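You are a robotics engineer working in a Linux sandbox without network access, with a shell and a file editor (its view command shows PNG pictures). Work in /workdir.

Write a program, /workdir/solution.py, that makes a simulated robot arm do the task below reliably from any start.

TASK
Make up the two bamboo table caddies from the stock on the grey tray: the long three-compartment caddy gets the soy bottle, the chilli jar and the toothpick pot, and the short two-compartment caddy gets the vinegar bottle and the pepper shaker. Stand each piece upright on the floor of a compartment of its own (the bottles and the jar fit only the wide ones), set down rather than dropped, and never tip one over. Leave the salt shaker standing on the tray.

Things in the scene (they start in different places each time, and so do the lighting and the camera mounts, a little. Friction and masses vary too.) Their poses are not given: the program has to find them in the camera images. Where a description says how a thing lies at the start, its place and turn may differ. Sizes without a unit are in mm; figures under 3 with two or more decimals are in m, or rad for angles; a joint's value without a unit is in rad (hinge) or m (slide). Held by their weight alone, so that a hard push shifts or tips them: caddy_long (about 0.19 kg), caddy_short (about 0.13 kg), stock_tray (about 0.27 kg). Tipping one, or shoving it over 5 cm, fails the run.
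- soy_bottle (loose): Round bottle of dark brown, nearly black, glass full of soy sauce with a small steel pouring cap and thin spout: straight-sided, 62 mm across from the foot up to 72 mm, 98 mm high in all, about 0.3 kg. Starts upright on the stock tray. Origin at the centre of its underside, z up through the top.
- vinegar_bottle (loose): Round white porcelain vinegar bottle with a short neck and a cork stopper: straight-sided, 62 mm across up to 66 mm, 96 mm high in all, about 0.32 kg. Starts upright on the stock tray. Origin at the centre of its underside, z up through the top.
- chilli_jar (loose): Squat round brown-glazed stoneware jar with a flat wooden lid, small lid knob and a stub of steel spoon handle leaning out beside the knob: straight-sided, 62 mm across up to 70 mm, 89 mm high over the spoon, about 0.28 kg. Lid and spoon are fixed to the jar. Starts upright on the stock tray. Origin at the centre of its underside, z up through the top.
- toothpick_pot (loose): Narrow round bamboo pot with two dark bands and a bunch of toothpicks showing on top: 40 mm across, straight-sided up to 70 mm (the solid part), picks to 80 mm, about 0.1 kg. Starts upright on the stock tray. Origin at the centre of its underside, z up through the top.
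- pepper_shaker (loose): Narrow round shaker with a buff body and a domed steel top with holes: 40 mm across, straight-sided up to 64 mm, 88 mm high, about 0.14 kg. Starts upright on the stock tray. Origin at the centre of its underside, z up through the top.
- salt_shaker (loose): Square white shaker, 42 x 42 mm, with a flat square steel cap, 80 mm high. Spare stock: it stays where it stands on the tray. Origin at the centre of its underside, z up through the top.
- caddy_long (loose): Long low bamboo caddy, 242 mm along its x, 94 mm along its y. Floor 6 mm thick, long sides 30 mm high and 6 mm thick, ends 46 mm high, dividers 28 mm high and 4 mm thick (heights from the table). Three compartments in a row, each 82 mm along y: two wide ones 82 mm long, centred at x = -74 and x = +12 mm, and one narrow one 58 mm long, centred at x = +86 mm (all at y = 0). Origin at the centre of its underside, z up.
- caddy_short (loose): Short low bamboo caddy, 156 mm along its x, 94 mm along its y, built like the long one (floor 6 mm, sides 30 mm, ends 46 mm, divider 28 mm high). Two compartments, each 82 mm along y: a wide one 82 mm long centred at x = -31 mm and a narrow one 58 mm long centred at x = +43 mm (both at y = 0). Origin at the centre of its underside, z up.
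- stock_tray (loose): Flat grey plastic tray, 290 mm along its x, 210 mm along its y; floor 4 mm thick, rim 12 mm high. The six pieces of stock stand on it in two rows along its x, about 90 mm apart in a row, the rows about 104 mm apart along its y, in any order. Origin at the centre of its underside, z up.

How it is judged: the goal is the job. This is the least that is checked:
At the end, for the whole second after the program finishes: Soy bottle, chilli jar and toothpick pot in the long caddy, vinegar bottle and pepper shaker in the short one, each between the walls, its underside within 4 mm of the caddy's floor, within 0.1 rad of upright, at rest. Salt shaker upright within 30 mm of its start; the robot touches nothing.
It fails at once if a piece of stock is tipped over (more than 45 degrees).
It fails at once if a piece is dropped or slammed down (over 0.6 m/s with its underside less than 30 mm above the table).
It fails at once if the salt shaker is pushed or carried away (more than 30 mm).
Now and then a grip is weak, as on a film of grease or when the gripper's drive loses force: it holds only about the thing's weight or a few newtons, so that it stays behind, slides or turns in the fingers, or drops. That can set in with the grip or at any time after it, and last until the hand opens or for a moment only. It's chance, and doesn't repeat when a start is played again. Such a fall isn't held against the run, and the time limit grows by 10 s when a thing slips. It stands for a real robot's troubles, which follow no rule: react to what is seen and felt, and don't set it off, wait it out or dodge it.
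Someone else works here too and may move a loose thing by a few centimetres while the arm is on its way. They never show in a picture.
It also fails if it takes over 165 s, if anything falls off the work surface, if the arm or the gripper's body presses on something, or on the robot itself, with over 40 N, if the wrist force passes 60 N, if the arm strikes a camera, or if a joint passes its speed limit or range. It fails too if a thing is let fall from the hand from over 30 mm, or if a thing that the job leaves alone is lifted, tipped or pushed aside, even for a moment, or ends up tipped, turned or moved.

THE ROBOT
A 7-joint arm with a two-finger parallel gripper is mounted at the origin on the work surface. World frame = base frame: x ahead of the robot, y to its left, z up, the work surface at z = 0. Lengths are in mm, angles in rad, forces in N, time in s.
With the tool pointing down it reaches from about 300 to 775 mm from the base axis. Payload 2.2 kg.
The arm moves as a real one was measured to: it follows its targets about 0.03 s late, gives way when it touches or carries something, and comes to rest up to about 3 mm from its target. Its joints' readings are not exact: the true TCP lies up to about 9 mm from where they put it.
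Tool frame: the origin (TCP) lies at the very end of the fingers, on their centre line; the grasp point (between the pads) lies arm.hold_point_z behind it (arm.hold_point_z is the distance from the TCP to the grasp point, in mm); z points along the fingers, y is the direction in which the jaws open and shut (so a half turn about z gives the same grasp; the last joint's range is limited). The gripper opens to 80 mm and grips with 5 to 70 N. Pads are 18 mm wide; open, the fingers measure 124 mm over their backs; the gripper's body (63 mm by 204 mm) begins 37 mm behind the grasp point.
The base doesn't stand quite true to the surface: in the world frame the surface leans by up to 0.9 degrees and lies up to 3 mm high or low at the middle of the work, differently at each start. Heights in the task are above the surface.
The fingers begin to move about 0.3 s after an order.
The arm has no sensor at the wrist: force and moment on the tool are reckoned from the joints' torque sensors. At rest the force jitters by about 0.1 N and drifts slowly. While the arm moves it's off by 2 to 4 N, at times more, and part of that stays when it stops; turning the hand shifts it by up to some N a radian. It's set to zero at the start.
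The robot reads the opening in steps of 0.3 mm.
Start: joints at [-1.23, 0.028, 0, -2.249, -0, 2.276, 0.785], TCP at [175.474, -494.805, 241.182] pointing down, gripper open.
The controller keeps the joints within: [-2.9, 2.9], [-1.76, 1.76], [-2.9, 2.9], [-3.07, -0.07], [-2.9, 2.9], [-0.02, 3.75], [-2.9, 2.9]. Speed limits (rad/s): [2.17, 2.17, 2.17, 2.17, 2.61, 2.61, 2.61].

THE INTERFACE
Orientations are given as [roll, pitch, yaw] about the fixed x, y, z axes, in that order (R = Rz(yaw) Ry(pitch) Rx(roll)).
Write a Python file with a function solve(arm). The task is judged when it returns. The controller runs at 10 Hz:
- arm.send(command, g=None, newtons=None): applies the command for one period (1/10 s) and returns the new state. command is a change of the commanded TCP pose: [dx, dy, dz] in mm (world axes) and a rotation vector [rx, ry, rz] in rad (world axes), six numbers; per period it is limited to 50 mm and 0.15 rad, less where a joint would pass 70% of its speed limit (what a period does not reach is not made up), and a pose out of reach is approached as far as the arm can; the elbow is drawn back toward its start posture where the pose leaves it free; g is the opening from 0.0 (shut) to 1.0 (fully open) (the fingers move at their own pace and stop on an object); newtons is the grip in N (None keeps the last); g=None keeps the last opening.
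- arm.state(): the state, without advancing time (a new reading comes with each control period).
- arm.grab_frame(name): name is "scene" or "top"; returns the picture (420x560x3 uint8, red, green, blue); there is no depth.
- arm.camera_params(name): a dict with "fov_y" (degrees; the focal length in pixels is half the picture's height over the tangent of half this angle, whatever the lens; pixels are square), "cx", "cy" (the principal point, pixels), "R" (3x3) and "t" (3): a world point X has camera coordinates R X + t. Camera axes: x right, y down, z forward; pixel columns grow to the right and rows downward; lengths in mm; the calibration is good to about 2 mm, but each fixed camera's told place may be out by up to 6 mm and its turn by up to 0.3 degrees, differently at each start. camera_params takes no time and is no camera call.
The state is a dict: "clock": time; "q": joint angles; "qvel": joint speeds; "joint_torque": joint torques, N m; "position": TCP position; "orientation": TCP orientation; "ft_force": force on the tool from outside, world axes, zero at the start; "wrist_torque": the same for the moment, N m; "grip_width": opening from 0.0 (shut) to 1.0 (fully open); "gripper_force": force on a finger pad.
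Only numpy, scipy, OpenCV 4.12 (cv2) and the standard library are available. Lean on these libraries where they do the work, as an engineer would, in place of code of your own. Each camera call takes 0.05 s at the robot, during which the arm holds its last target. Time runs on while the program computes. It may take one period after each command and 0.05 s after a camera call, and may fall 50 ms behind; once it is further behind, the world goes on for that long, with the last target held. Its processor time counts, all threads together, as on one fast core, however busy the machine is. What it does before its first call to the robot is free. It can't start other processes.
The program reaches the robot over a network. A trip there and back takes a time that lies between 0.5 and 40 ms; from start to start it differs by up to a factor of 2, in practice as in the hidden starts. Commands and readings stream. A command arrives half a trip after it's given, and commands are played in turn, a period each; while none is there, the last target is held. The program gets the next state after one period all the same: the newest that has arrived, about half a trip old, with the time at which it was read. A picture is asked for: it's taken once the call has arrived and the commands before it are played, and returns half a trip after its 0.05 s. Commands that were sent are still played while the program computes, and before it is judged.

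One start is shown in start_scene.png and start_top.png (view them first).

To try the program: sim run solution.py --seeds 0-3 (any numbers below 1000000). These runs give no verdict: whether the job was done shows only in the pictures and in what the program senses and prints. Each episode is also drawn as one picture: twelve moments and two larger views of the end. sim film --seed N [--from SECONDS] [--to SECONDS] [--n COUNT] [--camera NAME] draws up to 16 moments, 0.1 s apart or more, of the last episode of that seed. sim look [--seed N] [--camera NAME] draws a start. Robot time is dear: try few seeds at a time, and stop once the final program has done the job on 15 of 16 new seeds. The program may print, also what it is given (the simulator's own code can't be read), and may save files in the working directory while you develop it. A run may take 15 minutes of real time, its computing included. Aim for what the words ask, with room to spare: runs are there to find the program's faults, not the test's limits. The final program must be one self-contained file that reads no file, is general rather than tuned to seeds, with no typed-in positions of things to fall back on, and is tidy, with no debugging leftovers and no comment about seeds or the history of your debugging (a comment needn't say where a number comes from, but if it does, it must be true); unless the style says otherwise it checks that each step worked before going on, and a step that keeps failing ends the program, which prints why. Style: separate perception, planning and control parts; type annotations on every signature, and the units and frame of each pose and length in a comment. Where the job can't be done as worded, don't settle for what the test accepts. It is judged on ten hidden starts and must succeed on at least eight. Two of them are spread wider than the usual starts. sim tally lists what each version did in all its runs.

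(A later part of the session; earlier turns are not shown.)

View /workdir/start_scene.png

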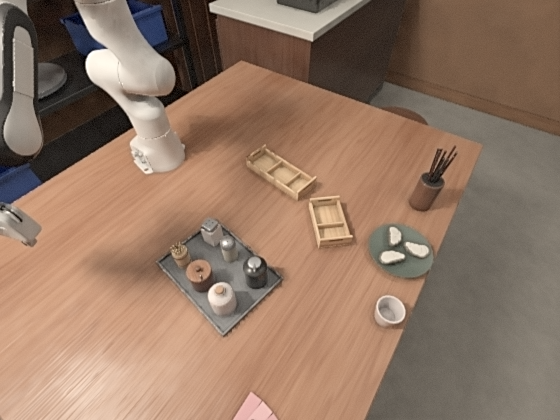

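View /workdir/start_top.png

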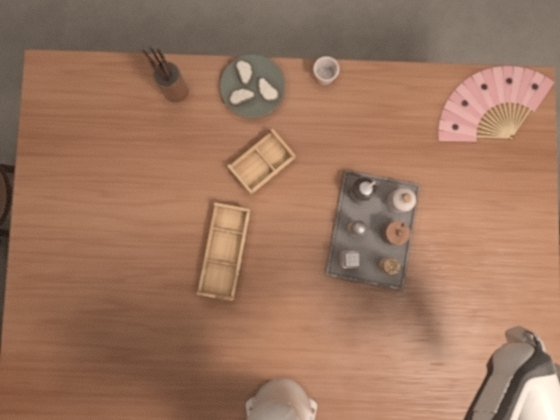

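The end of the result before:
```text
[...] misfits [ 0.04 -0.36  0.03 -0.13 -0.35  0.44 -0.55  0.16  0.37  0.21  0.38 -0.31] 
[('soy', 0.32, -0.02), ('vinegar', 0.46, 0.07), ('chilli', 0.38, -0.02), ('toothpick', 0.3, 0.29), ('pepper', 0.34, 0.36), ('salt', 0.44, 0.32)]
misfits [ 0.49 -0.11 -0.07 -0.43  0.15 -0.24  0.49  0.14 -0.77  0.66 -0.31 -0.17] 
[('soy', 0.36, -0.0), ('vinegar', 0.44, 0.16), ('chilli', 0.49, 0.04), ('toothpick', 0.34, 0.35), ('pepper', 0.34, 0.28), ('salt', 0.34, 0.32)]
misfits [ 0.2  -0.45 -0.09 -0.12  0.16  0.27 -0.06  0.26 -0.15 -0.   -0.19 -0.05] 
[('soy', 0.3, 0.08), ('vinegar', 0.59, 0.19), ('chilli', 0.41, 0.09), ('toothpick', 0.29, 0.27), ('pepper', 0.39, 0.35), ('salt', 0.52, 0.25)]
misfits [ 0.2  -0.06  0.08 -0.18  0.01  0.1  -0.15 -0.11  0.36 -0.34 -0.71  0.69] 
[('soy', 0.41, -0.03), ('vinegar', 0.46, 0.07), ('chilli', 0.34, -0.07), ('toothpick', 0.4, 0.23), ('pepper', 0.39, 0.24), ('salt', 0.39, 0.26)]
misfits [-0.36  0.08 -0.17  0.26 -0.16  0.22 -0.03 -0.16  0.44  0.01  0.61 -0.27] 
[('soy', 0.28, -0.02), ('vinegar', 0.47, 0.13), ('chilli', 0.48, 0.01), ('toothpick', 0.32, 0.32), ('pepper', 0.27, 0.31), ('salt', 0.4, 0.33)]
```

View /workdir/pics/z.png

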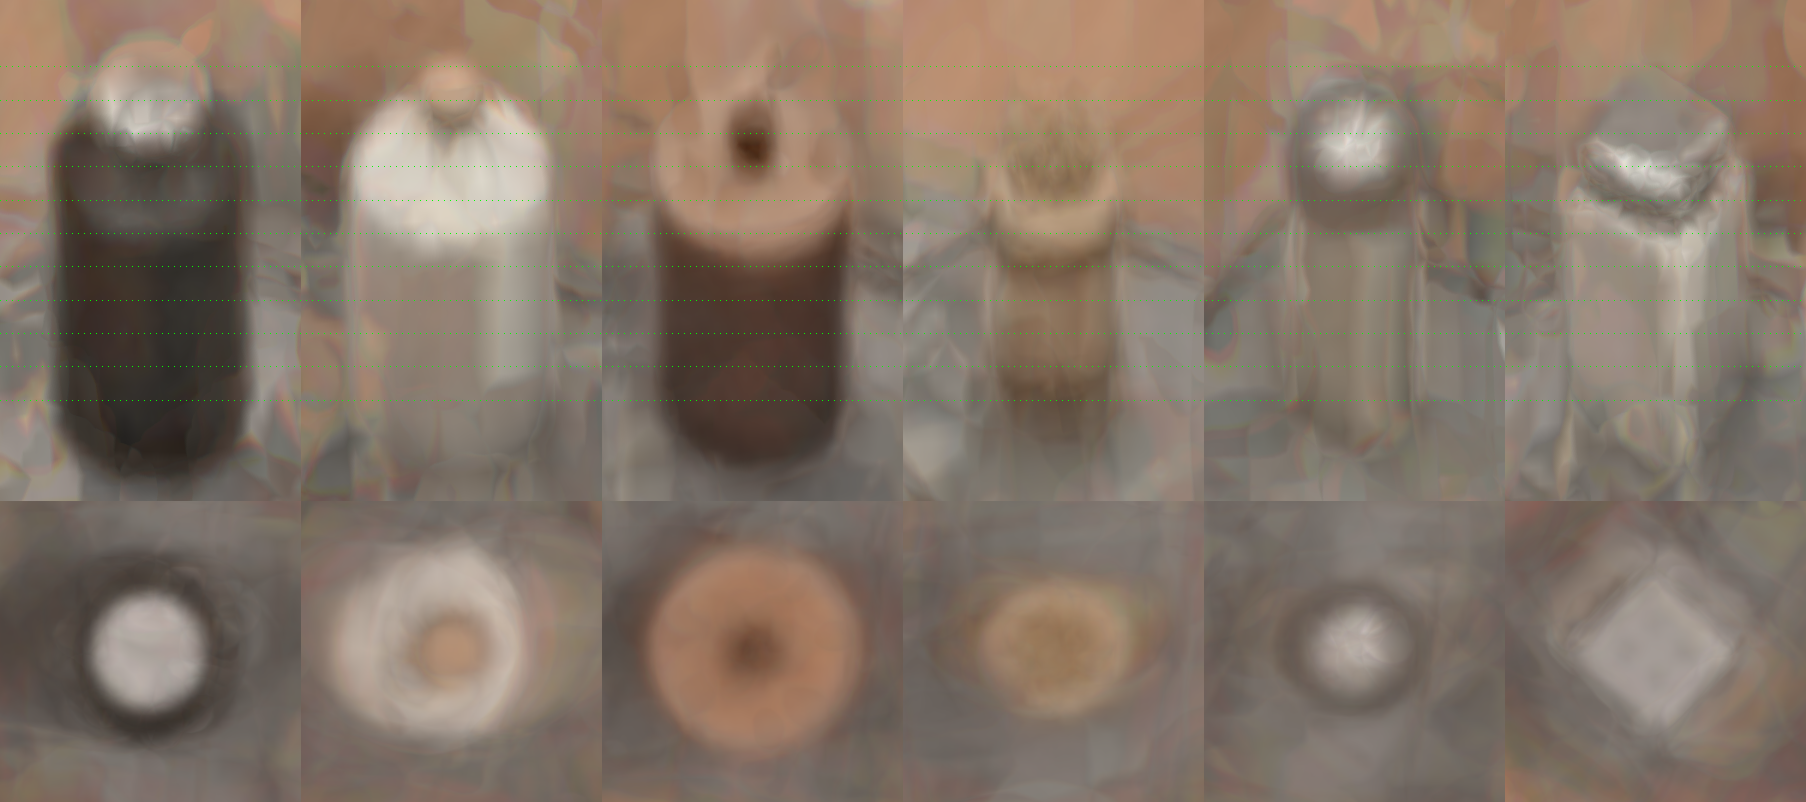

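```bash
cd /workdir; cat > dev/t4.py <<'E'
from t1 import *
import w
F=pickle.load(open('data/fits.pkl','rb'));VV={}
for s in F:
    d,_=load(s);VV[s]=[View(d[c][0],k,link_frames(d['state']['q'])) for c,k in zip(('top','scene'),F[s][0])]
G={'soy':(lambda a:(((31,0),(31,72),(a[0],79),(14,84)),((a[1],a[2]),(a[1],a[3]))),[24,17,86,91]),
'vinegar':(lambda a:(((31,0),(31,66),(a[0],76),(12,82)),((a[1],a[2]),(a[1],96))),[24,9,90]),
'chilli':(lambda a:(((31,0),(31,70)),((a[0],a[1]),(a[0],a[2])),((a[3],76),(a[3],a[4]))),[31,70,74,6,80]),
'toothpick':(lambda a:(((20,0),(20,70)),((20,a[0]),(20,a[1]))),[62,70]),
'pepper':(lambda a:(((20,0),(20,64)),((a[0],64),(a[0],a[1]),(a[2],82),(5,88))),[20,72,15]),
'salt':(lambda a:(((21,0),(21,a[0])),((a[1],a[2]),(a[1],80))),[70,17,78])}
for n,(g,a) in G.items():
    def ev(a):
        PIECES[n]=PIECES[n]._replace(parts=g(a),colours=())
        return np.mean([fit_piece(n,VV[s],[v.clear for v in VV[s]],F[s][2][n],4,2.5)[1] for s in F])
    b=b0=ev(a)
    for it in range(5):
        for i in range(len(a)):
            for dl in(-1,1):
                c=list(a);c[i]+=dl;e=ev(c)
                if e>b+.001:a,b=c,e
    print(n,g(a),round(b0,3),round(b,3))
PT={'soy':[(6,91),(25,78),(31,45)],'vinegar':[(3,96),(21,77),(31,40)],'chilli':[(1,80),(20,73),(31,40)],'toothpick':[(6,76),(16,70),(20,38)],'pepper':[(4,88),(16,78),(20,40)],'salt':[(4,80),(12,80),(23,40)]}
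for n in PT:
  for r,z in PT[n]:
    for k in(0,1):
      C=[]
      for s in F:
        v=VV[s][k];p=F[s][2][n];sg=v.camera.place-at_height(p[:2],50)
        if z<60 and length(sg[:2])/length(sg)<.4: continue
        a=bearing(sg)+np.linspace(-1,1,7)*(.7 if z<60 else 1.6)
        t=v.camera.project(at_height(GRID[::12,::12],0));m=np.median(sample(v.colour,t)[sample(v.clear,t)>.9],0)
        C.append(sample(v.colour,v.camera.project(at_height(p[:2]+r*np.c_[np.cos(a),np.sin(a)],z+4)))-m*(1,0,0))
      if C: C=np.vstack(C);print(n,r,z,k,np.median(C,0).round(3),C.std(0).round(3))
E
OPENBLAS_NUM_THREADS=1 python3 dev/t4.py
```

```text
soy (((31, 0), (31, 72), (24, 79), (14, 84)), ((16, 88), (16, 91))) 0.532 0.541
vinegar (((31, 0), (31, 66), (26, 76), (12, 82)), ((10, 89), (10, 96))) 0.492 0.497
chilli (((31, 0), (31, 70)), ((30, 68), (30, 72)), ((8, 76), (8, 80))) 0.459 0.484
toothpick (((20, 0), (20, 70)), ((20, 62), (20, 69))) 0.432 0.433
pepper (((20, 0), (20, 64)), ((20, 64), (20, 73), (17, 82), (5, 88))) 0.35 0.354
salt (((21, 0), (21, 70)), ((17, 78), (17, 80))) 0.394 0.394
soy 6 91 0 [ 0.292  0.085 -0.001] [0.165 0.024 0.013]
soy 6 91 1 [0.237 0.063 0.004] [0.185 0.046 0.011]
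soy 25 78 0 [-0.523  0.157 -0.001] [0.288 0.04  0.008]
soy 25 78 1 [-0.526  0.145  0.012] [0.25  0.102 0.008]
soy 31 45 1 [-0.829  0.172  0.006] [0.208 0.094 0.01 ]
vinegar 3 96 0 [0.153 0.401 0.016] [0.144 0.024 0.008]
vinegar 3 96 1 [0.16  0.343 0.016] [0.148 0.045 0.007]
vinegar 21 77 0 [0.356 0.136 0.005] [0.132 0.021 0.006]
vinegar 21 77 1 [0.331 0.105 0.015] [0.141 0.029 0.006]
vinegar 31 40 1 [-0.086  0.141  0.012] [0.202 0.054 0.009]
chilli 1 80 0 [-0.364  0.554 -0.015] [0.112 0.061 0.008]
chilli 1 80 1 [-0.499  0.554  0.   ] [0.237 0.142 0.012]
chilli 20 73 0 [-0.012  0.505 -0.007] [0.106 0.053 0.008]
chilli 20 73 1 [0.017 0.417 0.001] [0.134 0.061 0.007]
chilli 31 40 1 [-0.748  0.375 -0.038] [0.255 0.099 0.022]
toothpick 6 76 0 [-0.053  0.473  0.044] [0.084 0.035 0.01 ]
toothpick 6 76 1 [-0.142  0.418  0.05 ] [0.144 0.045 0.011]
toothpick 16 70 0 [0.075 0.381 0.025] [0.113 0.049 0.01 ]
toothpick 16 70 1 [0.026 0.337 0.031] [0.139 0.049 0.01 ]
toothpick 20 38 1 [-0.277  0.354  0.023] [0.223 0.067 0.012]
pepper 4 88 0 [ 0.259  0.099 -0.002] [0.197 0.026 0.013]
pepper 4 88 1 [0.193 0.078 0.003] [0.197 0.047 0.011]
pepper 16 78 0 [-0.151  0.155 -0.005] [0.185 0.032 0.012]
pepper 16 78 1 [-0.188  0.144  0.004] [0.183 0.068 0.013]
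pepper 20 40 1 [-0.214  0.216  0.024] [0.216 0.046 0.008]
salt 4 80 0 [ 0.222  0.087 -0.002] [0.188 0.019 0.014]
salt 4 80 1 [0.163 0.074 0.006] [0.246 0.045 0.013]
salt 12 80 0 [ 0.261  0.088 -0.001] [0.18  0.02  0.013]
salt 12 80 1 [0.211 0.073 0.004] [0.228 0.05  0.011]
salt 23 40 1 [-0.042  0.143  0.013] [0.188 0.045 0.009]
```

```bash
cd /workdir; python3 - <<'E'
s=open('dev/a_model.py').read()
a=s.index("PIECES = {");b=s.index("BOXES = {")
s=s[:a]+'''# Colours as View.colour has them, the brightness relative to the table's.
COLOURS = {
    "steel": (0.24, 0.08, 0.0), "dull steel": (-0.17, 0.15, 0.0), "buff": (-0.21, 0.22, 0.024),
    "dark": (-0.52, 0.15, 0.005), "black": (-0.83, 0.17, 0.006), "cork": (0.16, 0.37, 0.016),
    "white": (0.34, 0.12, 0.01), "dull white": (-0.06, 0.14, 0.012), "lid": (0.0, 0.46, -0.003),
    "knob": (-0.43, 0.55, -0.008), "glaze": (-0.75, 0.38, -0.038), "picks": (-0.1, 0.45, 0.047),
    "bamboo": (0.05, 0.36, 0.028), "dull bamboo": (-0.28, 0.35, 0.023),
}
COLOUR_SPREAD = np.array([0.3, 0.1, 0.022])
PIECES = {
    "soy": PieceShape(31, 98, 58, (((31, 0), (31, 72), (24, 79), (14, 84)), ((16, 88), (16, 91))),
                      (("steel", 6, 91), ("dark", 25, 78), ("black", 31, 45))),
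    "vinegar": PieceShape(31, 96, 55, (((31, 0), (31, 66), (26, 76), (12, 82)), ((10, 89), (10, 96))),
                          (("cork", 3, 96), ("white", 21, 77), ("dull white", 31, 45))),
    "chilli": PieceShape(31, 89, 53, (((31, 0), (31, 70)), ((30, 68), (30, 72)), ((8, 76), (8, 80))),
                         (("knob", 1, 80), ("lid", 20, 73), ("glaze", 31, 45))),
    "toothpick": PieceShape(20, 80, 53, (((20, 0), (20, 70)), ((20, 62), (20, 70))),
                            (("picks", 6, 76), ("bamboo", 16, 70), ("dull bamboo", 20, 40))),
    "pepper": PieceShape(20, 88, 50, (((20, 0), (20, 64)), ((20, 64), (20, 73), (17, 82), (5, 88))),
                         (("steel", 4, 88), ("dull steel", 16, 78), ("buff", 20, 42))),
    "salt": PieceShape(30, 80, 0, (((21, 0), (21, 70)), ((17, 78), (17, 80))),
                       (("steel", 4, 80), ("steel", 13, 80), ("dull white", 23, 42)), square=True),
}
'''+s[b:]
s=s.replace("# (colour, radius, z) rings seen from above","# (colour, radius, z); the last is the side's")
open('dev/a_model.py','w').write(s)

s=open('dev/b_percep.py').read()
a=s.index("def colour_fit");b=s.index("def find_pieces")
s=s[:a]+'''def piece_colours(name: str, camera: Camera, pose: Array, floor: float) -> tuple[Array, Array]:
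    """Px on the side of a piece that faces the camera, and the colour expected at each."""
    sight = camera.place - at_height(pose[:2], floor)
    bands = PIECES[name].colours if length(sight[:2]) > 0.4 * length(sight) else PIECES[name].colours[:-1]
    spots = np.vstack([ring(radius, z + floor, 12)[[-2, -1, 0, 1, 2]] for _, radius, z in bands])
    colours = np.repeat([COLOURS[band[0]] for band in bands], 5, axis=0)
    return camera.project(to_table(np.append(pose[:2], bearing(sight)), spots)), colours


def piece_scorer(name: str, views: list[View], masks: list[Array], pose: Array, floor: float,
                 others: dict[str, Array]) -> Callable[[Array], Array]:
    """A score of outline and colour for places (n, 2; mm, table frame) near pose, off the others."""
    parts = piece_parts(name, pose, floor)
    models = [(*piece_contour(view.camera, parts), *piece_colours(name, view.camera, pose, floor))
              for view in views]
    shoulder = floor + 65

    def score(places: Array) -> Array:
        edge_sum, edge_count, misfit_sum, misfit_count = 0.0, 12.0, 1.0, 2.0
        for view, mask, (pixels, normals, spots, colours) in zip(views, masks, models):
            project = view.camera.project
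            shifts = (project(at_height(places, shoulder)) - project(at_height(pose[:2], shoulder)))[:, None]
            seen = sample(mask, pixels + shifts)
            edge_sum = edge_sum + (seen * view.edge_fit(pixels + shifts, normals)).sum(axis=1)
            edge_count = edge_count + seen.sum(axis=1)
            seen = sample(mask, spots + shifts)
            error = length((sample(view.colour, spots + shifts) - colours) / COLOUR_SPREAD) ** 2
            misfit_sum = misfit_sum + (seen * error / (error + 6)).sum(axis=1)
            misfit_count = misfit_count + seen.sum(axis=1)
        overlaps = piece_gap(places, others) < PIECES[name].radius - 12
        return 0.2 + edge_sum / edge_count - 0.7 * misfit_sum / misfit_count - overlaps

    return score


def fit_piece(name: str, views: list[View], masks: list[Array], guess: Array, floor: float,
              reach: float, others: dict[str, Array]) -> tuple[Array, float]:
    """The best pose within reach (mm) of a guessed one, at the same yaw, and its score."""
    for span in (reach, 2.5):
        scorer = piece_scorer(name, views, masks, guess, floor, others)
        place, score = climb(scorer, guess[:2], (span, span), (2.5, 2.5))
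        guess = np.append(place, guess[2])
    return guess, score


'''+s[b:]
s=s.replace('''        return max((fit_piece(name, views, masks, slot + (0, 0, yaw), BOXES["tray"].floor, 35) for yaw in yaws),
                   key=lambda fit: fit[1])''','''        return max((fit_piece(name, views, masks, slot + (0, 0, yaw), BOXES["tray"].floor, 35, {})
                    for yaw in yaws), key=lambda fit: fit[1])''')
a=s.index("        self.colour = cv2.transform");b=s.index("    def _edge_directions")
s=s[:a]+'''        self.clear = robot_mask(camera, frames)
        self.colour = cv2.transform(logs, mix)  # log brightness over the table's, warmth, yellowness
        table = camera.project(at_height(GRID[::12, ::12], 0))
        self.colour[..., 0] -= np.median(sample(self.colour, table)[sample(self.clear, table) > 0.9, 0])
        self.bright, self.warmth, _ = cv2.split(self.colour)
        self.edges = self._edge_directions()

'''+s[b:]
s=s.replace('''def robot_outlines(camera: Camera, frames: Array) -> list[Array]:
    """Sets of px whose hulls cover the robot, given its link frames (mm, table frame)."""''','''def robot_mask(camera: Camera, frames: Array) -> Array:
    """An image that is 0 where the robot may show, given its link frames (mm, table frame), else 1."""''')
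s=s.replace("    return [camera.project(solid) for solid in solids]\n","""    mask = np.ones(PICTURE_SHAPE, np.float32)
    for solid in solids:
        blank_out(mask, camera.project(solid))
    return mask
""")
s=s.replace("\n\nclass Camera(","\nCAMERA_NAMES = (\"top\", \"scene\")  # lists of cameras, views and masks are in this order\nPICTURE_SHAPE = (420, 560)\n\n\nclass Camera(")
s=s.replace("\n\ndef piece_parts","\nPIECE_SEEN = 0.27  # least score of a piece that is really there, upright\n\n\ndef piece_parts")
a=s.index("    tops, ahead = to_table");b=s.index("        if name == \"tray\":\n            inner")
s=s[:a]+'''    tops, typical = to_table(poses.astype(np.float32), points.astype(np.float32)), poses.mean(axis=0)
    total, count = 0.0, 0.1 * len(points)
    for view, mask in zip(views, masks):
        project = view.camera.project
        pixels = project(tops)
        tangent = project(to_table(typical, points + directions)) - project(to_table(typical, points))
        outward = (2.0 * tangent[:, ::-1] * (-1, 1) / length(tangent)[:, None]).astype(np.float32)
'''+s[b:]
s=s.replace('''        seen = (points - self.place) @ self.rotation.T
        return self.focal * seen[..., :2] / np.maximum(seen[..., 2:], 1.0) + self.centre
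''','''        lens = np.array([[self.focal, 0, self.centre[0]], [0, self.focal, self.centre[1]], [0, 0, 1]])
        matrix = lens @ np.column_stack([self.rotation, -self.rotation @ self.place])
        return cv2.perspectiveTransform(points.reshape(1, -1, 3), matrix).reshape(points.shape[:-1] + (2,))
''')
s=s.replace('''# ======================================================================================
# Perception: the pieces''','''def find_clutter(top: View, boxes: dict[str, Array]) -> Array:
    """A map (like GRID) of the distance in mm to the nearest thing that is not part of the job."""
    colour = cv2.GaussianBlur(top.from_above(top.colour, 0), (0, 0), 1.5)
    table = np.median(colour[::4, ::4], axis=(0, 1))
    odd = ((np.abs(colour[..., 2] - table[2]) > 0.03) | (colour[..., 1] < 0.3 * table[1])
           | (np.hypot(*np.gradient(colour[..., 0])) > 0.055))
    odd &= ndimage.minimum_filter(top.from_above(top.clear, 0), 9) > 0.9
    for name, pose in boxes.items():
        odd &= box_distance(name, pose, GRID) > 35
    return CELL * ndimage.distance_transform_edt(~ndimage.binary_opening(odd, np.ones((3, 3))))


# ======================================================================================
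# Perception: the pieces''')
open('dev/b_percep.py','w').write(s)
s=open('dev/a_model.py').read()
s=s.replace("def on_grid(",'''def piece_gap(xy: Array, pieces: dict[str, Array]) -> Array:
    """Distance (mm) of table points from the side of the nearest of the pieces at these poses."""
    gap = np.full(xy.shape[:-1], 1000.0)
    for name, pose in pieces.items():
        gap = np.minimum(gap, length(xy - pose[:2]) - PIECES[name].radius)
    return gap


def on_grid(''')
open('dev/a_model.py','w').write(s)
s=open('dev/c_cal.py').read()
s=s.replace("(np.abs(outer - inner) + 50)","(np.abs(outer - inner) + 0.35)").replace("return view.light - sample","return -sample")
open('dev/c_cal.py','w').write(s)
E
cat > dev/d_world.py <<'E'
# ======================================================================================
# Perception: keeping track of where things are
# ======================================================================================

ENOUGH_SHOWN = 0.3  # least share of a thing, summed over the cameras, by which it can be checked
MOVED = 8.0  # mm; a thing found further than this from its place has been moved


class World:
    """The poses (table frame) of the boxes and of the pieces that are not in the hand."""

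    def __init__(self, views: list[View], boxes: dict[str, Array], clutter: Array) -> None:
        masks = [view.clear for view in views]
        self.boxes = {name: max((fit_box(name, views, masks, pose + (0, 0, flip), 21, 0.04)
                                 for flip in (0, np.pi)), key=lambda fit: fit[1])[0]
                      for name, pose in boxes.items()}
        self.pieces = find_pieces(views, self.boxes["tray"])
        self.clutter = clutter
        self.unsure = {*self.boxes, *self.pieces}  # things that need a good look before they are used
        self.update(views)

    def others(self, name: str) -> dict[str, Array]:
        """Poses of all standing pieces but this one."""
        return {other: pose for other, pose in self.pieces.items() if other != name}

    def floor(self, xy: Array) -> float:
        """Height (mm) of what a piece stands on at a table point."""
        return max(BOXES[name].floor * float(box_distance(name, pose, xy) < 0)
                   for name, pose in self.boxes.items())

    def compartments(self, name: str) -> list[Array]:
        """Poses of the compartments that this piece may go into."""
        shape, pose = BOXES[ORDERS[name]], self.boxes[ORDERS[name]]
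        centres = shape.wide if 2 * PIECES[name].radius > NARROW_SIZE[0] else shape.narrow
        return [np.append(pose[:2] + turn(pose[2]) @ (x, 0), pose[2]) for x in centres]

    def is_placed(self, name: str) -> bool:
        """Whether the piece stands in a compartment that is meant for it."""
        return any(np.abs(to_local(pose, self.pieces[name][:2])).max() < 24 for pose in self.compartments(name))

    def masks(self, name: str, cameras: list[Camera], clear: list[Array]) -> list[Array]:
        """The robot's masks, with the pieces blanked out too that can hide this thing."""
        masks = [mask.copy() for mask in clear]
        for camera, mask in zip(cameras, masks):
            depth = length(self.pieces[name][:2] - camera.place[:2]) if name in PIECES else np.inf
            for other, pose in self.others(name).items():
                if length(pose[:2] - camera.place[:2]) < depth:
                    blank_out(mask, camera.project(np.vstack(piece_parts(other, pose, self.floor(pose[:2])))))
        return masks

    def shown(self, name: str, cameras: list[Camera], masks: list[Array]) -> Array:
        """The share of a thing's outline that each camera can see."""
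        if name in BOXES:
            points = to_table(self.boxes[name], wall_tops(BOXES[name])[0])
            outlines = [camera.project(points) for camera in cameras]
        else:
            parts = piece_parts(name, self.pieces[name], self.floor(self.pieces[name][:2]))
            outlines = [piece_contour(camera, parts)[0] for camera in cameras]
        return np.array([sample(mask, pixels).mean() for mask, pixels in zip(masks, outlines)])

    def update(self, views: list[View], names: Iterable[str] | None = None) -> set[str]:
        """Check things (all by default) against new views; returns those that moved or are missing."""
        cameras, clear = [view.camera for view in views], [view.clear for view in views]
        changed = set()
        for name in names or [*self.boxes, *self.pieces]:
            poses, needed = (self.boxes, BOX_SEEN) if name in BOXES else (self.pieces, PIECE_SEEN)
            masks = self.masks(name, cameras, clear)
            if self.shown(name, cameras, masks).sum() < ENOUGH_SHOWN:
                continue
            pose, score = self._refit(name, views, masks)
            DBG("   upd", name, pose - poses[name], round(score, 2), self.shown(name, cameras, masks))  #DBG
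            moved = length(pose[:2] - poses[name][:2]) + 80 * abs(pose[2] - poses[name][2]) > MOVED
            if moved or score < needed:
                changed.add(name)
                self.unsure.add(name)
            if score < needed:
                continue
            if moved:
                poses[name] = pose
            shown = self.shown(name, cameras, masks)
            if shown[0] > 0.7 or (name in BOXES and name in self.unsure and shown.sum() > 0.7):
                poses[name] = pose
                self.unsure.discard(name)
        return changed

    def _refit(self, name: str, views: list[View], masks: list[Array]) -> tuple[Array, float]:
        """Fit a thing where it was, unless it fits clearly better a few centimetres away."""
        if name in BOXES:
            near = fit_box(name, views, masks, self.boxes[name], 3.5, 0.03)
            far = near if near[1] > 0.38 else fit_box(name, views, masks, self.boxes[name], 60, 0.3)
        else:
            pose = self.pieces[name]
            near, far = (fit_piece(name, views, masks, pose, self.floor(pose[:2]), reach, self.others(name))
                         for reach in (2.5, 60))
        return far if far[1] > near[1] + 0.04 else near

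    def search(self, name: str, views: list[View]) -> None:
        """Look further afield for a piece that is not near its last known place."""
        masks = [view.clear for view in views]
        pose, score = max((fit_piece(name, views, masks, guess, self.floor(guess[:2]), 40, self.others(name))
                           for guess in lattice(self.pieces[name], (160, 160, 0), (80, 80, 1))),
                          key=lambda fit: fit[1])
        DBG("search", name, pose, score)  #DBG
        if score > PIECE_SEEN:
            self.pieces[name] = pose
            self.update(views, [name])


E
cat > dev/e_plan.py <<'E'
# ======================================================================================
# Planning. A "waypoint" is [x, y, z, yaw] of the TCP, tool pointing down; mm, table frame.
# ======================================================================================

HOVER_HEIGHT = 128.0  # mm; the empty fingers clear every piece
CARRY_HEIGHT = 115.0  # mm; the fingers clear every piece, and what they hold clears every wall
HIGH_CARRY_HEIGHT = 178.0  # mm; what they hold clears every piece as well
REACH = (310.0, 765.0)  # mm from the base axis
YAW_RANGE = (-1.6, 2.0)  # rad from the bearing of the TCP; keeps the last joint well in range


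class Grasp(NamedTuple):
    """How the hand stands about a piece."""
    waypoint: Array
    opening: float  # mm between the pads while they are off the piece
    merit: float


def rough_joints(waypoint: Array) -> Array:
    """Joint angles that reach a waypoint with the elbow in the vertical plane."""
    out, up = length(waypoint[:2]) - LINKS[6][0], waypoint[2] + TOOL_LENGTH - LINKS[0][1]
    offset = LINKS[3][0]
    upper, fore, span = np.hypot(LINKS[2][1], offset), np.hypot(LINKS[4][1], offset), np.hypot(out, up)
    lift = np.arccos(min(1, (upper ** 2 + span ** 2 - fore ** 2) / (2 * upper * span)))
    bend = np.arccos(min(1, (span ** 2 - upper ** 2 - fore ** 2) / (2 * upper * fore)))
    shoulder = np.arctan2(out, up) - lift - np.arcsin(offset / upper)
    elbow = -bend - np.arcsin(offset / upper) - np.arcsin(offset / fore)
    swing = bearing(waypoint)
    return np.array([swing, shoulder, 0, elbow, 0, shoulder - elbow, swing - waypoint[3] + np.pi / 4])


def within_reach(xy: Array) -> Array:
    """Whether the TCP can be put over these table points (mm)."""
    return (length(xy) > REACH[0]) & (length(xy) < REACH[1])


def body_axis(xy: Array, yaw: float) -> Array:
    """Table points (mm) along the gripper's body."""
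    return xy + np.outer(np.linspace(-85, 85, 5), turn(yaw)[:, 1])


def plan_touches(boxes: dict[str, Array], clutter: Array, scene: Camera) -> list[Array]:
    """Waypoints over three bare spots that best fix the table's height at the boxes."""
    spots = []
    for xy in GRID[::10, ::10].reshape(-1, 2):
        if not 350 < length(xy) < 700 or min(length(xy - pose[:2]) for pose in boxes.values()) > 300:
            continue
        yaw = bearing(xy) + wrap(bearing(scene.place[:2] - xy) - bearing(xy), np.pi)  # pads face the camera
        body = body_axis(xy, yaw)
        room = min(box_distance(name, pose, body).min() for name, pose in boxes.items())
        if room > 65 and on_grid(clutter, body).min() > 90:
            spots.append([*xy, HOVER_HEIGHT, yaw])
    if len(spots) < 3:
        raise GiveUp("there is no bare table to calibrate on")
    spots = np.array(spots)
    work = np.vstack([to_table(boxes["tray"], ring(100, 0, 4)), *boxes.values()])
    spot_terms, work_terms = (at_height((points[:, :2] - WORK_CENTRE[:2]) / 400, 1.0) for points in (spots, work))

    def doubt(chosen: list[int]) -> float:
        """Variance, over the boxes, of the height of a plane fitted through the chosen spots."""
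        information = spot_terms[chosen].T @ spot_terms[chosen] + 0.02 * np.eye(3)
        return np.trace(work_terms @ np.linalg.solve(information, work_terms.T))

    chosen = [0, 0, 0]
    for _ in range(6):
        chosen = min((chosen[1:] + [index] for index in range(len(spots))), key=doubt)
    return sorted(spots[chosen], key=bearing)


def pads_in_plain_view(waypoint: Array, tray: Array, scene: Camera) -> bool:
    """Whether the scene camera sees under the gripper's body, with no stock before or behind."""
    sight = scene.place - waypoint[:3]
    ray = waypoint[:2] + np.outer((np.linspace(0, 105, 8) - waypoint[2]) / sight[2], sight[:2])
    return bool(sight[2] < 0.88 * length(sight) and box_distance("tray", tray, ray).min() > 45)


def plan_hand(world: World, name: str, xy: Array, scene: Camera, present_yaw: float) -> Grasp:
    """The hand about a piece standing at xy (mm, table frame), turned to leave the most room."""
    shape = PIECES[name]
    z = world.floor(xy) + shape.grip_height
    opening = min(FULL_OPENING, 2 * shape.radius + 26)

    def merit(yaw: float) -> float:
        room = 18.0
        for other, pose in world.others(name).items():
            local = np.abs(to_local(np.append(xy, yaw), pose[:2]))
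            finger = rectangle_distance(local - (0, opening / 2 + 11), (21, 22)) - PIECES[other].radius
            headroom = z + PALM_HEIGHT - world.floor(pose[:2]) - PIECES[other].height
            room = min(room, finger, max(rectangle_distance(local, (63, 204)) - 24, 3 * (headroom - 2)))
        crowding = max(0, 75 - on_grid(world.clutter, body_axis(xy, yaw)).min())
        broadside = abs(np.cos(yaw - bearing(scene.place[:2] - xy)))
        return room - 0.3 * crowding + 4 * broadside - abs(yaw - present_yaw)

    yaw = max(bearing(xy) + np.arange(*YAW_RANGE, 0.08), key=merit)
    return Grasp(np.array([*xy, z, yaw]), opening, merit(yaw))


def plan_pick(world: World, scene: Camera, present_yaw: float) -> tuple[str, Grasp]:
    """The piece to move next and its grasp: one with room about it, tall ones first."""
    grasps = {name: plan_hand(world, name, world.pieces[name][:2], scene, present_yaw)
              for name in ORDERS if not world.is_placed(name)}
    return max(grasps.items(), key=lambda item: item[1].merit + 0.3 * PIECES[item[0]].height)


def plan_place(world: World, name: str, scene: Camera, present_yaw: float) -> Grasp:
    """The hand that stands a piece in the middle of a free compartment."""
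    free = [pose for pose in world.compartments(name) if piece_gap(pose[:2], world.others(name)) > 20]
    if not free:
        raise GiveUp(f"no compartment is free for the {name}")
    return plan_hand(world, name, free[0][:2], scene, present_yaw)


def plan_lookout(world: World, names: Iterable[str], calibration: Calibration, candidates: Array,
                 share: float) -> Array:
    """The first waypoint from which this share of each thing shows, or else the best one."""
    cameras, shares = calibration.cameras, []
    for waypoint in candidates:
        frames = calibration.frames(rough_joints(waypoint))
        clear = [robot_mask(camera, frames) for camera in cameras]
        shares.append(min(world.shown(name, cameras, world.masks(name, cameras, clear)) @ (1.0, 0.7)
                          for name in names))
        if shares[-1] >= share:
            break
    return candidates[np.argmax(shares)]


def waypoints_around(centre: Array, radii: Iterable[float]) -> Array:
    """A waypoint, and then those on level circles (mm) about it that keep to the near side."""
    around = np.vstack([centre + np.pad(ring(radius, 0, 10), ((0, 0), (0, 1))) for radius in radii])
    around[:, 3] += np.arctan2(around[:, 1], around[:, 0]) - bearing(centre)
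    near_side = (around[:, 0] > GRID[0, 0, 0]) & (around[:, 0] < max(centre[0], WORK_CENTRE[0]))
    return np.vstack([centre, around[within_reach(around[:, :2]) & near_side]])


def is_flat(world: World, name: str, xy: Array) -> Array:
    """Whether a piece at these table points (mm) would stand clear of every wall and rim."""
    edges = [box_distance(box, pose, xy) for box, pose in world.boxes.items() if box != "tray"]
    edges.append(np.abs(box_distance("tray", world.boxes["tray"], xy) + 3) - 3)
    return np.min(edges, axis=0) > PIECES[name].radius + 5


def plan_refuge(world: World, name: str, xy: Array) -> Array:
    """The nearest table point (mm) at which a piece can be stood and gripped anew."""
    places = np.vstack([xy, GRID[::2, ::2].reshape(-1, 2)])
    good = (is_flat(world, name, places) & within_reach(places) & (on_grid(world.clutter, places) > 80)
            & (piece_gap(places, world.others(name)) > PIECES[name].radius + 8))
    return places[good][length(places[good] - xy).argmin()]


def plan_carry(world: World, name: str, start: Array, goal: Array) -> Array:
    """Level waypoints that carry a piece low, round the others and over as few walls as may be."""
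    radius, others, nodes = PIECES[name].radius, world.others(name), GRID[::2, ::2]
    cost = 1 + 60 * np.clip(1 - (piece_gap(nodes, others) - radius) / 30, 0, None) ** 3
    cost += 20 * ~within_reach(nodes) + 20 * np.clip(1 - on_grid(world.clutter, nodes) / 130, 0, 1)
    cost += 2 * ~is_flat(world, name, nodes)
    index = np.arange(cost.size).reshape(cost.shape)
    steps = [(0, 1), (1, 0), (1, 1), (1, -1), (1, 2), (2, 1), (1, -2), (2, -1)]
    tails = np.tile(index[:-2, 2:-2].ravel(), (len(steps), 1))
    heads = tails + (np.array(steps) @ (cost.shape[1], 1))[:, None]
    weights = (cost.flat[tails] + cost.flat[heads]) * length(np.array(steps))[:, None]
    graph = sparse.csr_matrix((weights.ravel(), (tails.ravel(), heads.ravel())), (cost.size, cost.size))
    first, last = (int(length(nodes - end[:2]).argmin()) for end in (start, goal))
    _, onward = csgraph.dijkstra(graph, directed=False, indices=last, return_predecessors=True)
    chain = [first]
    while chain[-1] != last:
        chain.append(onward[chain[-1]])
    track = np.vstack([[start[:2]] * 7, nodes.reshape(-1, 2)[chain[1:-1]], [goal[:2]] * 7])
    track = ndimage.gaussian_filter1d(track, 1.5, axis=0, mode="nearest")
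    gaps = piece_gap(track, others) - radius
    height = CARRY_HEIGHT if gaps.min() > min(10, gaps[0] - 1, gaps[-1] - 1) else HIGH_CARRY_HEIGHT
    travelled = np.append(0, np.cumsum(length(np.diff(track, axis=0)) + 1e-6))
    yaws = start[3] + (goal[3] - start[3]) * travelled / travelled[-1]
    DBG("carry", name, round(travelled[-1]), "gap", gaps.min().round(1), height)  #DBG
    return np.column_stack([at_height(track, height), yaws])


def raised(waypoint: Array, z: float) -> Array:
    """The waypoint at another height (mm)."""
    return np.array([waypoint[0], waypoint[1], z, waypoint[3]])


E
cat > dev/f_ctrl.py <<'E'
# ======================================================================================
# Control
# ======================================================================================

PERIOD = 0.1  # s
FREE_SPEED, CARRY_SPEED, LIFT_SPEED, APPROACH_SPEED, TOUCH_SPEED = 380.0, 170.0, 90.0, 50.0, 18.0  # mm/s
TURN_SPEED = 1.1  # rad/s
ACCELERATION = 600.0  # mm/s^2
GRIP_FORCE = 45.0  # N
TOUCH_FORCE, BUMP_FORCE = 5.0, 9.0  # N upward that mean contact, at touch speed and when faster


class Hand:
    """Moves the gripper through waypoints (table frame) and reads its senses."""

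    def __init__(self, arm: Any, calibration: Calibration) -> None:
        self.arm, self.calibration = arm, calibration
        self.state = arm.state()
        self.sent_position = np.array(self.state["position"])  # mm, base frame, as the arm reads it
        self.sent_rotation = Rotation.from_euler("xyz", self.state["orientation"])
        self.trim = np.zeros(3)  # mm added to each target, against sag and friction
        self.target = np.append(np.zeros(3), self.state["orientation"][2])
        self.rebase()

    @property
    def position(self) -> Array:
        """Where the TCP is; mm, table frame."""
        return self.calibration.frames(self.state["q"])[7, :3, 3]

    @property
    def opening(self) -> float:
        """mm between the pads."""
        return self.state["grip_width"] * FULL_OPENING

    def rebase(self) -> None:
        """Express the standing command by the latest calibration, so that the arm does not jump."""
        self.target[:3] = self.sent_position - self.trim + self.position - self.state["position"]

    def step(self, target: Array, opening: float | None = None) -> None:
        """Command a waypoint, and perhaps an opening (mm), for one period."""
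        tool = self.calibration.frames(self.state["q"])[7]
        position = target[:3] + self.trim + self.state["position"] - tool[:3, 3]
        misreading = Rotation.from_euler("xyz", self.state["orientation"]) * Rotation.from_matrix(tool[:3, :3].T)
        rotation = misreading * Rotation.from_euler("xyz", (np.pi, 0, target[3]))
        change = np.append(position - self.sent_position, (rotation * self.sent_rotation.inv()).as_rotvec())
        self.state = self.arm.send(change, None if opening is None else opening / FULL_OPENING, GRIP_FORCE)
        self.target, self.sent_position, self.sent_rotation = np.array(target), position, rotation
        LOG.append((self.state, self.target, self.position))  #DBG

    def wait(self, periods: int) -> None:
        """Hold the target."""
        for _ in range(periods):
            self.step(self.target)

    def move(self, waypoints: Array, speed: float, stop: Callable[[], bool] | None = None) -> bool:
        """Follow waypoints at up to speed (mm/s); returns False if stop() cut the move short."""
        route = np.vstack([self.target, waypoints])
        stations = np.append(0, np.cumsum(length(np.diff(route, axis=0) * (1, 1, 1, speed / TURN_SPEED)) + 1e-6))
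        ramp = min(speed / ACCELERATION, np.sqrt(stations[-1] / ACCELERATION))
        cruise = max(stations[-1] / speed, ramp)
        pace = np.convolve(*(np.ones(int(np.ceil(time / PERIOD))) for time in (ramp, cruise)))
        for station in stations[-1] * np.cumsum(pace) / pace.sum():
            self.step(np.array([np.interp(station, stations, column) for column in route.T]))
            if stop is not None and stop():
                return False
        return True

    def settle(self) -> None:
        """Let the arm come to rest, and trim away what it misses its target by."""
        self.wait(2)
        for _ in range(3):
            miss = self.target[:3] - self.position
            if length(miss) < 0.9:
                return
            self.trim += np.clip(0.8 * miss, -5, 5)
            self.wait(2)

    def descend(self, z: float, speed: float, force: float, stop: Callable[[], bool] | None = None) -> bool:
        """Go straight down to z (mm); returns False if pushed back by force (N), or on stop()."""
        rest = self.state["ft_force"][2]

        def blocked() -> bool:
            return self.state["ft_force"][2] - rest > force or (stop is not None and stop())

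        if self.move(raised(self.target, z), speed, blocked):
            return True
        self.step(raised(self.target, self.position[2]))
        return False

    def open(self, opening: float) -> None:
        """Bring the fingers to this opening (mm)."""
        for _ in range(25):
            if abs(self.opening - opening) < 2.5:
                return
            self.step(self.target, opening)
        raise GiveUp("the fingers do not open")

    def close(self) -> None:
        """Close the fingers until they stop."""
        self.step(self.target, 0.0)
        self.wait(4)
        for _ in range(12):
            before = self.opening
            self.wait(1)
            if abs(self.opening - before) < 0.5:
                return

    def holds(self, name: str) -> bool:
        """Whether the pads are as far apart as the body of this piece is wide."""
        return abs(self.opening - 2 * PIECES[name].radius) < 3.0

    def pictures(self) -> list[Array]:
        """A picture from each camera."""
        return [self.arm.grab_frame(name) for name in CAMERA_NAMES]


# ======================================================================================
# The job
# ======================================================================================

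TRIES = 5  # at moving any one piece


class Job:
    """Joins perception, planning and control."""

    def __init__(self, arm: Any) -> None:
        told = [arm.camera_params(name) for name in CAMERA_NAMES]
        self.calibration = Calibration([
            Camera(np.array(lens["R"]), -np.array(lens["R"]).T @ lens["t"],
                   PICTURE_SHAPE[0] / 2 / np.tan(np.radians(lens["fov_y"]) / 2),
                   np.array([lens["cx"], lens["cy"]])) for lens in told])
        self.hand = Hand(arm, self.calibration)
        self.world = self.calibrate()

    @property
    def scene(self) -> Camera:
        """The camera that looks from the side."""
        return self.calibration.cameras[1]

    def as_views(self, pictures: list[Array], joints: Array) -> list[View]:
        """Pictures taken at these joint readings, under the latest calibration."""
        frames = self.calibration.frames(joints)
        SHOTS.append((self.hand.state, pictures, self.calibration.errors.copy(), joints))  #DBG
        return [View(picture, camera, frames) for picture, camera in zip(pictures, self.calibration.cameras)]

    def look(self, held: str | None = None) -> list[View]:
        """Fresh views, in which a held piece counts as part of the robot."""
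        views = self.as_views(self.hand.pictures(), self.hand.state["q"])
        if held is not None:
            x, y, z = self.hand.position
            body = np.vstack(piece_parts(held, np.array([x, y, 0]), z - PIECES[held].grip_height))
            for view in views:
                blank_out(view.clear, view.camera.project(body))
        return views

    def calibrate(self) -> World:
        """Touch the table under both cameras, fit the calibration, and find everything by it."""
        hand, calibration = self.hand, self.calibration
        first = hand.pictures(), hand.state["q"]
        views = self.as_views(*first)
        boxes = find_boxes(views[0])
        clutter = find_clutter(views[0], boxes)
        calibration.tie(views, boxes)

        def note_hand() -> None:
            hand.wait(3)
            calibration.note_hand(self.look(), hand.state["q"],
                                  pads_in_plain_view(hand.target, boxes["tray"], self.scene))

        for spot in plan_touches(boxes, clutter, self.scene):
            DBG("touch", spot, hand.state["clock"])  #DBG
            self.travel(spot)
            note_hand()
            if not hand.descend(26, 150, 2 * BUMP_FORCE):
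                raise GiveUp("something is in the way over the bare table")
            hand.wait(2)
            if hand.descend(-25, TOUCH_SPEED, TOUCH_FORCE):
                raise GiveUp("the fingers do not find the table")
            calibration.touches.append(hand.state["q"])
            hand.move(raised(hand.target, hand.target[2] + 25), FREE_SPEED)
            note_hand()
            calibration.solve()
            hand.rebase()
        if not calibration.marks:
            raise GiveUp("the cameras do not see the hand")
        return World(self.as_views(*first), boxes, clutter)

    def travel(self, waypoint: Array) -> None:
        """Take the empty hand up, and round the base to a waypoint."""
        hand = self.hand
        if hand.target[2] < CARRY_HEIGHT:
            hand.move(raised(hand.target, HOVER_HEIGHT), CARRY_SPEED)
        route = np.linspace(hand.target, waypoint, 20)[1:]
        route[:-1, :2] *= np.maximum(1, REACH[0] / length(route[:-1, :2]))[:, None]
        hand.move(route, FREE_SPEED)

    def survey(self) -> None:
        """Stand clear of the things that are in doubt and find them again."""
        world = self.world
        for share in (1.3, 1.7, 1.7):
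            if not world.unsure - {"tray", "salt"}:
                return
            DBG("survey", world.unsure, self.hand.state["clock"])  #DBG
            candidates = waypoints_around(raised(self.hand.target, HOVER_HEIGHT), (130, 220, 320, 450))
            self.travel(plan_lookout(world, world.unsure, self.calibration, candidates, share))
            self.hand.wait(2)
            views = self.look()
            world.update(views)
            for name in sorted(world.unsure & set(ORDERS)):
                world.search(name, views)
        if world.unsure - {"tray", "salt"}:
            raise GiveUp(f"cannot find these standing upright: {', '.join(sorted(world.unsure))}")

    def pick(self, name: str, grasp: Grasp) -> None:
        """Check that a piece is still where it was seen, and close the fingers on it."""
        hand, world = self.hand, self.world
        over = raised(grasp.waypoint, HOVER_HEIGHT)
        lookout = plan_lookout(world, [name], self.calibration, waypoints_around(over, (50, 100, 160)), 0.35)
        DBG("pick", name, grasp, "lookout", lookout - over, hand.state["clock"])  #DBG
        hand.step(hand.target, grasp.opening)
        self.travel(lookout)
        hand.wait(1)
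        changed = world.update(self.look())
        if any(length(world.pieces[other][:2] - over[:2]) < 150 for other in changed & set(PIECES)):
            raise StepFailed("the stock has been moved")
        hand.move(over, FREE_SPEED)
        hand.open(grasp.opening)
        hand.settle()
        if not hand.descend(grasp.waypoint[2], APPROACH_SPEED, BUMP_FORCE, lambda: hand.state["gripper_force"] > 1):
            if hand.position[2] > grasp.waypoint[2] + 5:
                raise StepFailed("the fingers met something on the way down")
            hand.step(raised(hand.target, hand.target[2] + 2))
        hand.close()
        DBG("closed", round(hand.opening, 1), hand.state["gripper_force"], hand.position - grasp.waypoint[:3])  #DBG
        if not hand.holds(name):
            hand.open(grasp.opening)
            raise StepFailed("the fingers did not close on its body")

    def carry(self, name: str, route: Array) -> None:
        """Lift a piece to a route and follow it, feeling all the while that it is still held."""
        hand = self.hand
        for leg, speed in ((route[0], LIFT_SPEED), (route, CARRY_SPEED)):
            if not hand.move(leg, speed, lambda: not hand.holds(name)):
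                raise StepFailed("it slipped")

    def deliver(self, name: str) -> Grasp:
        """Carry a piece over its compartment, checking the caddy on the way and on arrival."""
        hand, world, caddy = self.hand, self.world, ORDERS[name]
        for _ in range(TRIES):
            place = plan_place(world, name, self.scene, hand.target[3])
            route = plan_carry(world, name, hand.target, place.waypoint)
            contents = [other for other, pose in world.pieces.items()
                        if box_distance(caddy, world.boxes[caddy], pose[:2]) < 0]
            outside = np.flatnonzero(box_distance(caddy, world.boxes[caddy], route[:, :2]) > PIECES[name].radius + 30)
            for leg in np.split(route, outside[-1:] + 1):
                self.carry(name, leg)
                hand.wait(1)
                DBG("check caddy", hand.state["clock"])  #DBG
                if caddy in world.update(self.look(name), [caddy, *contents]):
                    break
            else:
                return place
        raise StepFailed("its caddy cannot be made out")

    def lower(self, name: str, z: float) -> None:
        """Lower a piece until it stands, which should be with the TCP at z (mm)."""
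        hand = self.hand
        if hand.descend(z + 16, APPROACH_SPEED, BUMP_FORCE, lambda: not hand.holds(name)):
            hand.descend(z - 8, TOUCH_SPEED, TOUCH_FORCE, lambda: not hand.holds(name))
        DBG("lowered", hand.position[2] - z, hand.position - hand.target[:3], hand.state["clock"])  #DBG
        if not hand.holds(name):
            raise StepFailed("it slipped")
        if hand.position[2] > z + 18:
            raise StepFailed("it came down on a wall")

    def release(self, name: str, opening: float) -> None:
        """Let go of a piece that stands, note its place, and lift the fingers clear."""
        self.hand.open(opening)
        self.world.pieces[name] = np.append(self.hand.position[:2], 0)
        self.hand.move(raised(self.hand.target, max(self.hand.target[2], HOVER_HEIGHT)), CARRY_SPEED)

    def put_aside(self, name: str, opening: float) -> None:
        """Empty the hand after a failed step: what it still holds is stood on the nearest flat place."""
        hand, world = self.hand, self.world
        hand.close()
        DBG("aside", hand.opening, hand.position, hand.state["clock"])  #DBG

        def empty() -> bool:
            return hand.opening < 3

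        here = hand.target[:2]
        sunk = not hand.holds(name) and any(length(here - pose[:2]) < 6 for pose in world.compartments(name))
        if not (empty() or sunk or is_flat(world, name, here)):
            refuge = np.append(plan_refuge(world, name, here), hand.target[2:])
            route = plan_carry(world, name, hand.target, refuge) + (0, 0, 30, 0)
            hand.move(route, LIFT_SPEED, empty)
            hand.wait(2)
        if not empty():
            lowest = world.floor(hand.target[:2]) + PIECES[name].grip_height - 8
            hand.descend(lowest, 1.5 * TOUCH_SPEED, TOUCH_FORCE, empty)
        self.release(name, opening)

    def transfer(self, name: str, grasp: Grasp) -> None:
        """Move one piece into its compartment."""
        self.pick(name, grasp)
        del self.world.pieces[name]
        try:
            place = self.deliver(name)
            self.hand.settle()
            self.lower(name, place.waypoint[2])
        except (StepFailed, GiveUp):
            self.put_aside(name, grasp.opening)
            raise
        self.release(name, place.opening)

    def run(self) -> None:
        """Move pieces until a clear look shows every one in its compartment."""
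        world, tries = self.world, dict.fromkeys(ORDERS, 0)
        while True:
            if all(map(world.is_placed, ORDERS)):
                world.unsure |= {*ORDERS, *ORDERS.values()}
            self.survey()
            if all(map(world.is_placed, ORDERS)):
                return
            name, grasp = plan_pick(world, self.scene, self.hand.target[3])
            tries[name] += 1
            if tries[name] > TRIES:
                raise GiveUp(f"the {name} is not in its compartment after {TRIES} tries")
            try:
                self.transfer(name, grasp)
            except StepFailed as failure:
                print(f"Moving the {name}: {failure}; looking again.")
                world.unsure.add(name)


def solve(arm: Any) -> None:
    """Make up both caddies, or print why that could not be done."""
    cv2.setNumThreads(1)
    try:
        Job(arm).run()
    except GiveUp as reason:
        print(f"Stopped: {reason}.")
    else:
        print("Both caddies are made up.")
E
sed -i 's/raise StepFailed(f"cannot find the {name} box")/raise GiveUp(f"cannot find the {name} box")/' dev/b_percep.py
cat > dev/dbg.py <<'E'
LOG=[];SHOTS=[];TXT=[]  #DBG
def DBG(*a):  #DBG
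    with np.printoptions(precision=2, suppress=True, linewidth=200): TXT.append(" ".join(map(str,a)))  #DBG
E
cat > dev/z_dbg.py <<'E'

_solve=solve;_init=Job.__init__;JOBS=[]
def _i(self,arm): JOBS.append(self);_init(self,arm)
Job.__init__=_i
import builtins
def print(*a): DBG("PRINT",*a); builtins.print("[%.1f]"%(LOG[-1][0]["clock"] if LOG else 0),*a)
def solve(arm):
    import pickle
    try: _solve(arm)
    finally:
        j=JOBS[0];c=j.calibration;w=getattr(j,"world",None);tag="%05d"%int(abs(c.told[0].place[0])*1e4%1e5)
        if w:
            print(" ".join("%s(%.1f,%.1f)"%(n[:3],*min((to_local(p,w.pieces[n][:2]) for p in w.compartments(n)),key=length)) for n in ORDERS if n in w.pieces))
        builtins.print("TAG",tag)
        open(f"data/r_{tag}.txt","w").write("\n".join(TXT)+"\n")
        pickle.dump(dict(log=LOG,shots=SHOTS,told=[tuple(k) for k in c.told],touches=c.touches,ties=c.ties,marks=c.marks,errors=c.errors,boxes=w and w.boxes,pieces=w and w.pieces),open(f"data/r_{tag}.pkl","wb"))
E
cat > dev/build.sh <<'E'
cd /workdir/dev; cat a_model.py dbg.py b_percep.py c_cal.py d_world.py e_plan.py f_ctrl.py > w.py; grep -v '#DBG' w.py > ../solution.py; cat w.py z_dbg.py > logged.py
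E
cat > dev/run.sh <<'E'
cd /workdir; bash dev/build.sh; sim run ${2:-dev/logged.py} --seeds $1 > data/last.txt; grep -v -E "TAG|drawn" data/last.txt | sed 's/peaks (forces.*limit)//'
awk '/^seed [0-9]+:/{s=$2;sub(":","",s)} /TAG/{print $2,s}' data/last.txt | while read t s; do mv data/r_$t.txt data/run$s.txt; mv data/r_$t.pkl data/run$s.pkl; done; grep drawn data/last.txt | tail -1
E
bash dev/build.sh; cat > dev/t5.py <<'E'
from t1 import *
T=[];cv2.setNumThreads(1)
for s in range(20):
    d,cams=load(s);t=time.process_time();q=d['state']['q'];cal=Calibration([cams['top'],cams['scene']])
    mk=lambda:[View(d[c][0],k,cal.frames(q)) for c,k in zip(cams,cal.cameras)]
    V=mk();B=find_boxes(V[0]);cl=find_clutter(V[0],B);cal.tie(V,B);cal.solve();V=mk();sp=plan_touches(B,cl,cal.cameras[1]);t1=time.process_time();TXT.clear()
    W=World(V,B,cl);t2=time.process_time();print(s,TXT[0],W.unsure,[abs(wrap(W.boxes[n][2]-B[n][2]))>1 for n in('long','short')].count(True))
    im=V[0].from_above(d['top'][0],20).copy();im[cl==0]=(255,0,255);px=lambda xy:np.rint((xy-GRID[0,0])/CELL).astype(np.int32)[...,::-1]
    for p in sp: cv2.polylines(im,[px(body_axis(p[:2],p[3]))],0,(0,255,255),2)
    yaw=0;o=[]
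    for k in range(5):
        n,g=plan_pick(W,cal.cameras[1],yaw);over=raised(g.waypoint,HOVER_HEIGHT);lo=plan_lookout(W,[n],cal,waypoints_around(over,(50,100,160)),.35)
        del W.pieces[n];p=plan_place(W,n,cal.cameras[1],g.waypoint[3]);r=plan_carry(W,n,g.waypoint,p.waypoint);yaw=p.waypoint[3]
        o.append("%s m%.0f/%.0f lo%.0f g%.0f h%.0f r%.0f"%(n[:2],g.merit,p.merit,length((lo-over)[:2]),piece_gap(r[:,:2],W.pieces).min()-PIECES[n].radius,r[0,2],length(r[:,:2]).max()));W.pieces[n]=np.append(p.waypoint[:2],0)
        cv2.polylines(im,[px(r[:,:2])],0,(0,255,0),1)
    print('     ',np.round([t1-t,t2-t1,time.process_time()-t2],2),o);T.append(im[::-1,::-1])
print(link_frames(rough_joints(np.array([500,200,100,.7])))[7].round(2))
cv2.imwrite('pics/z.png',np.vstack([np.hstack(T[i*4:i*4+4]) for i in range(5)])[...,::-1])
E
OPENBLAS_NUM_THREADS=1 python3 dev/t5.py
```

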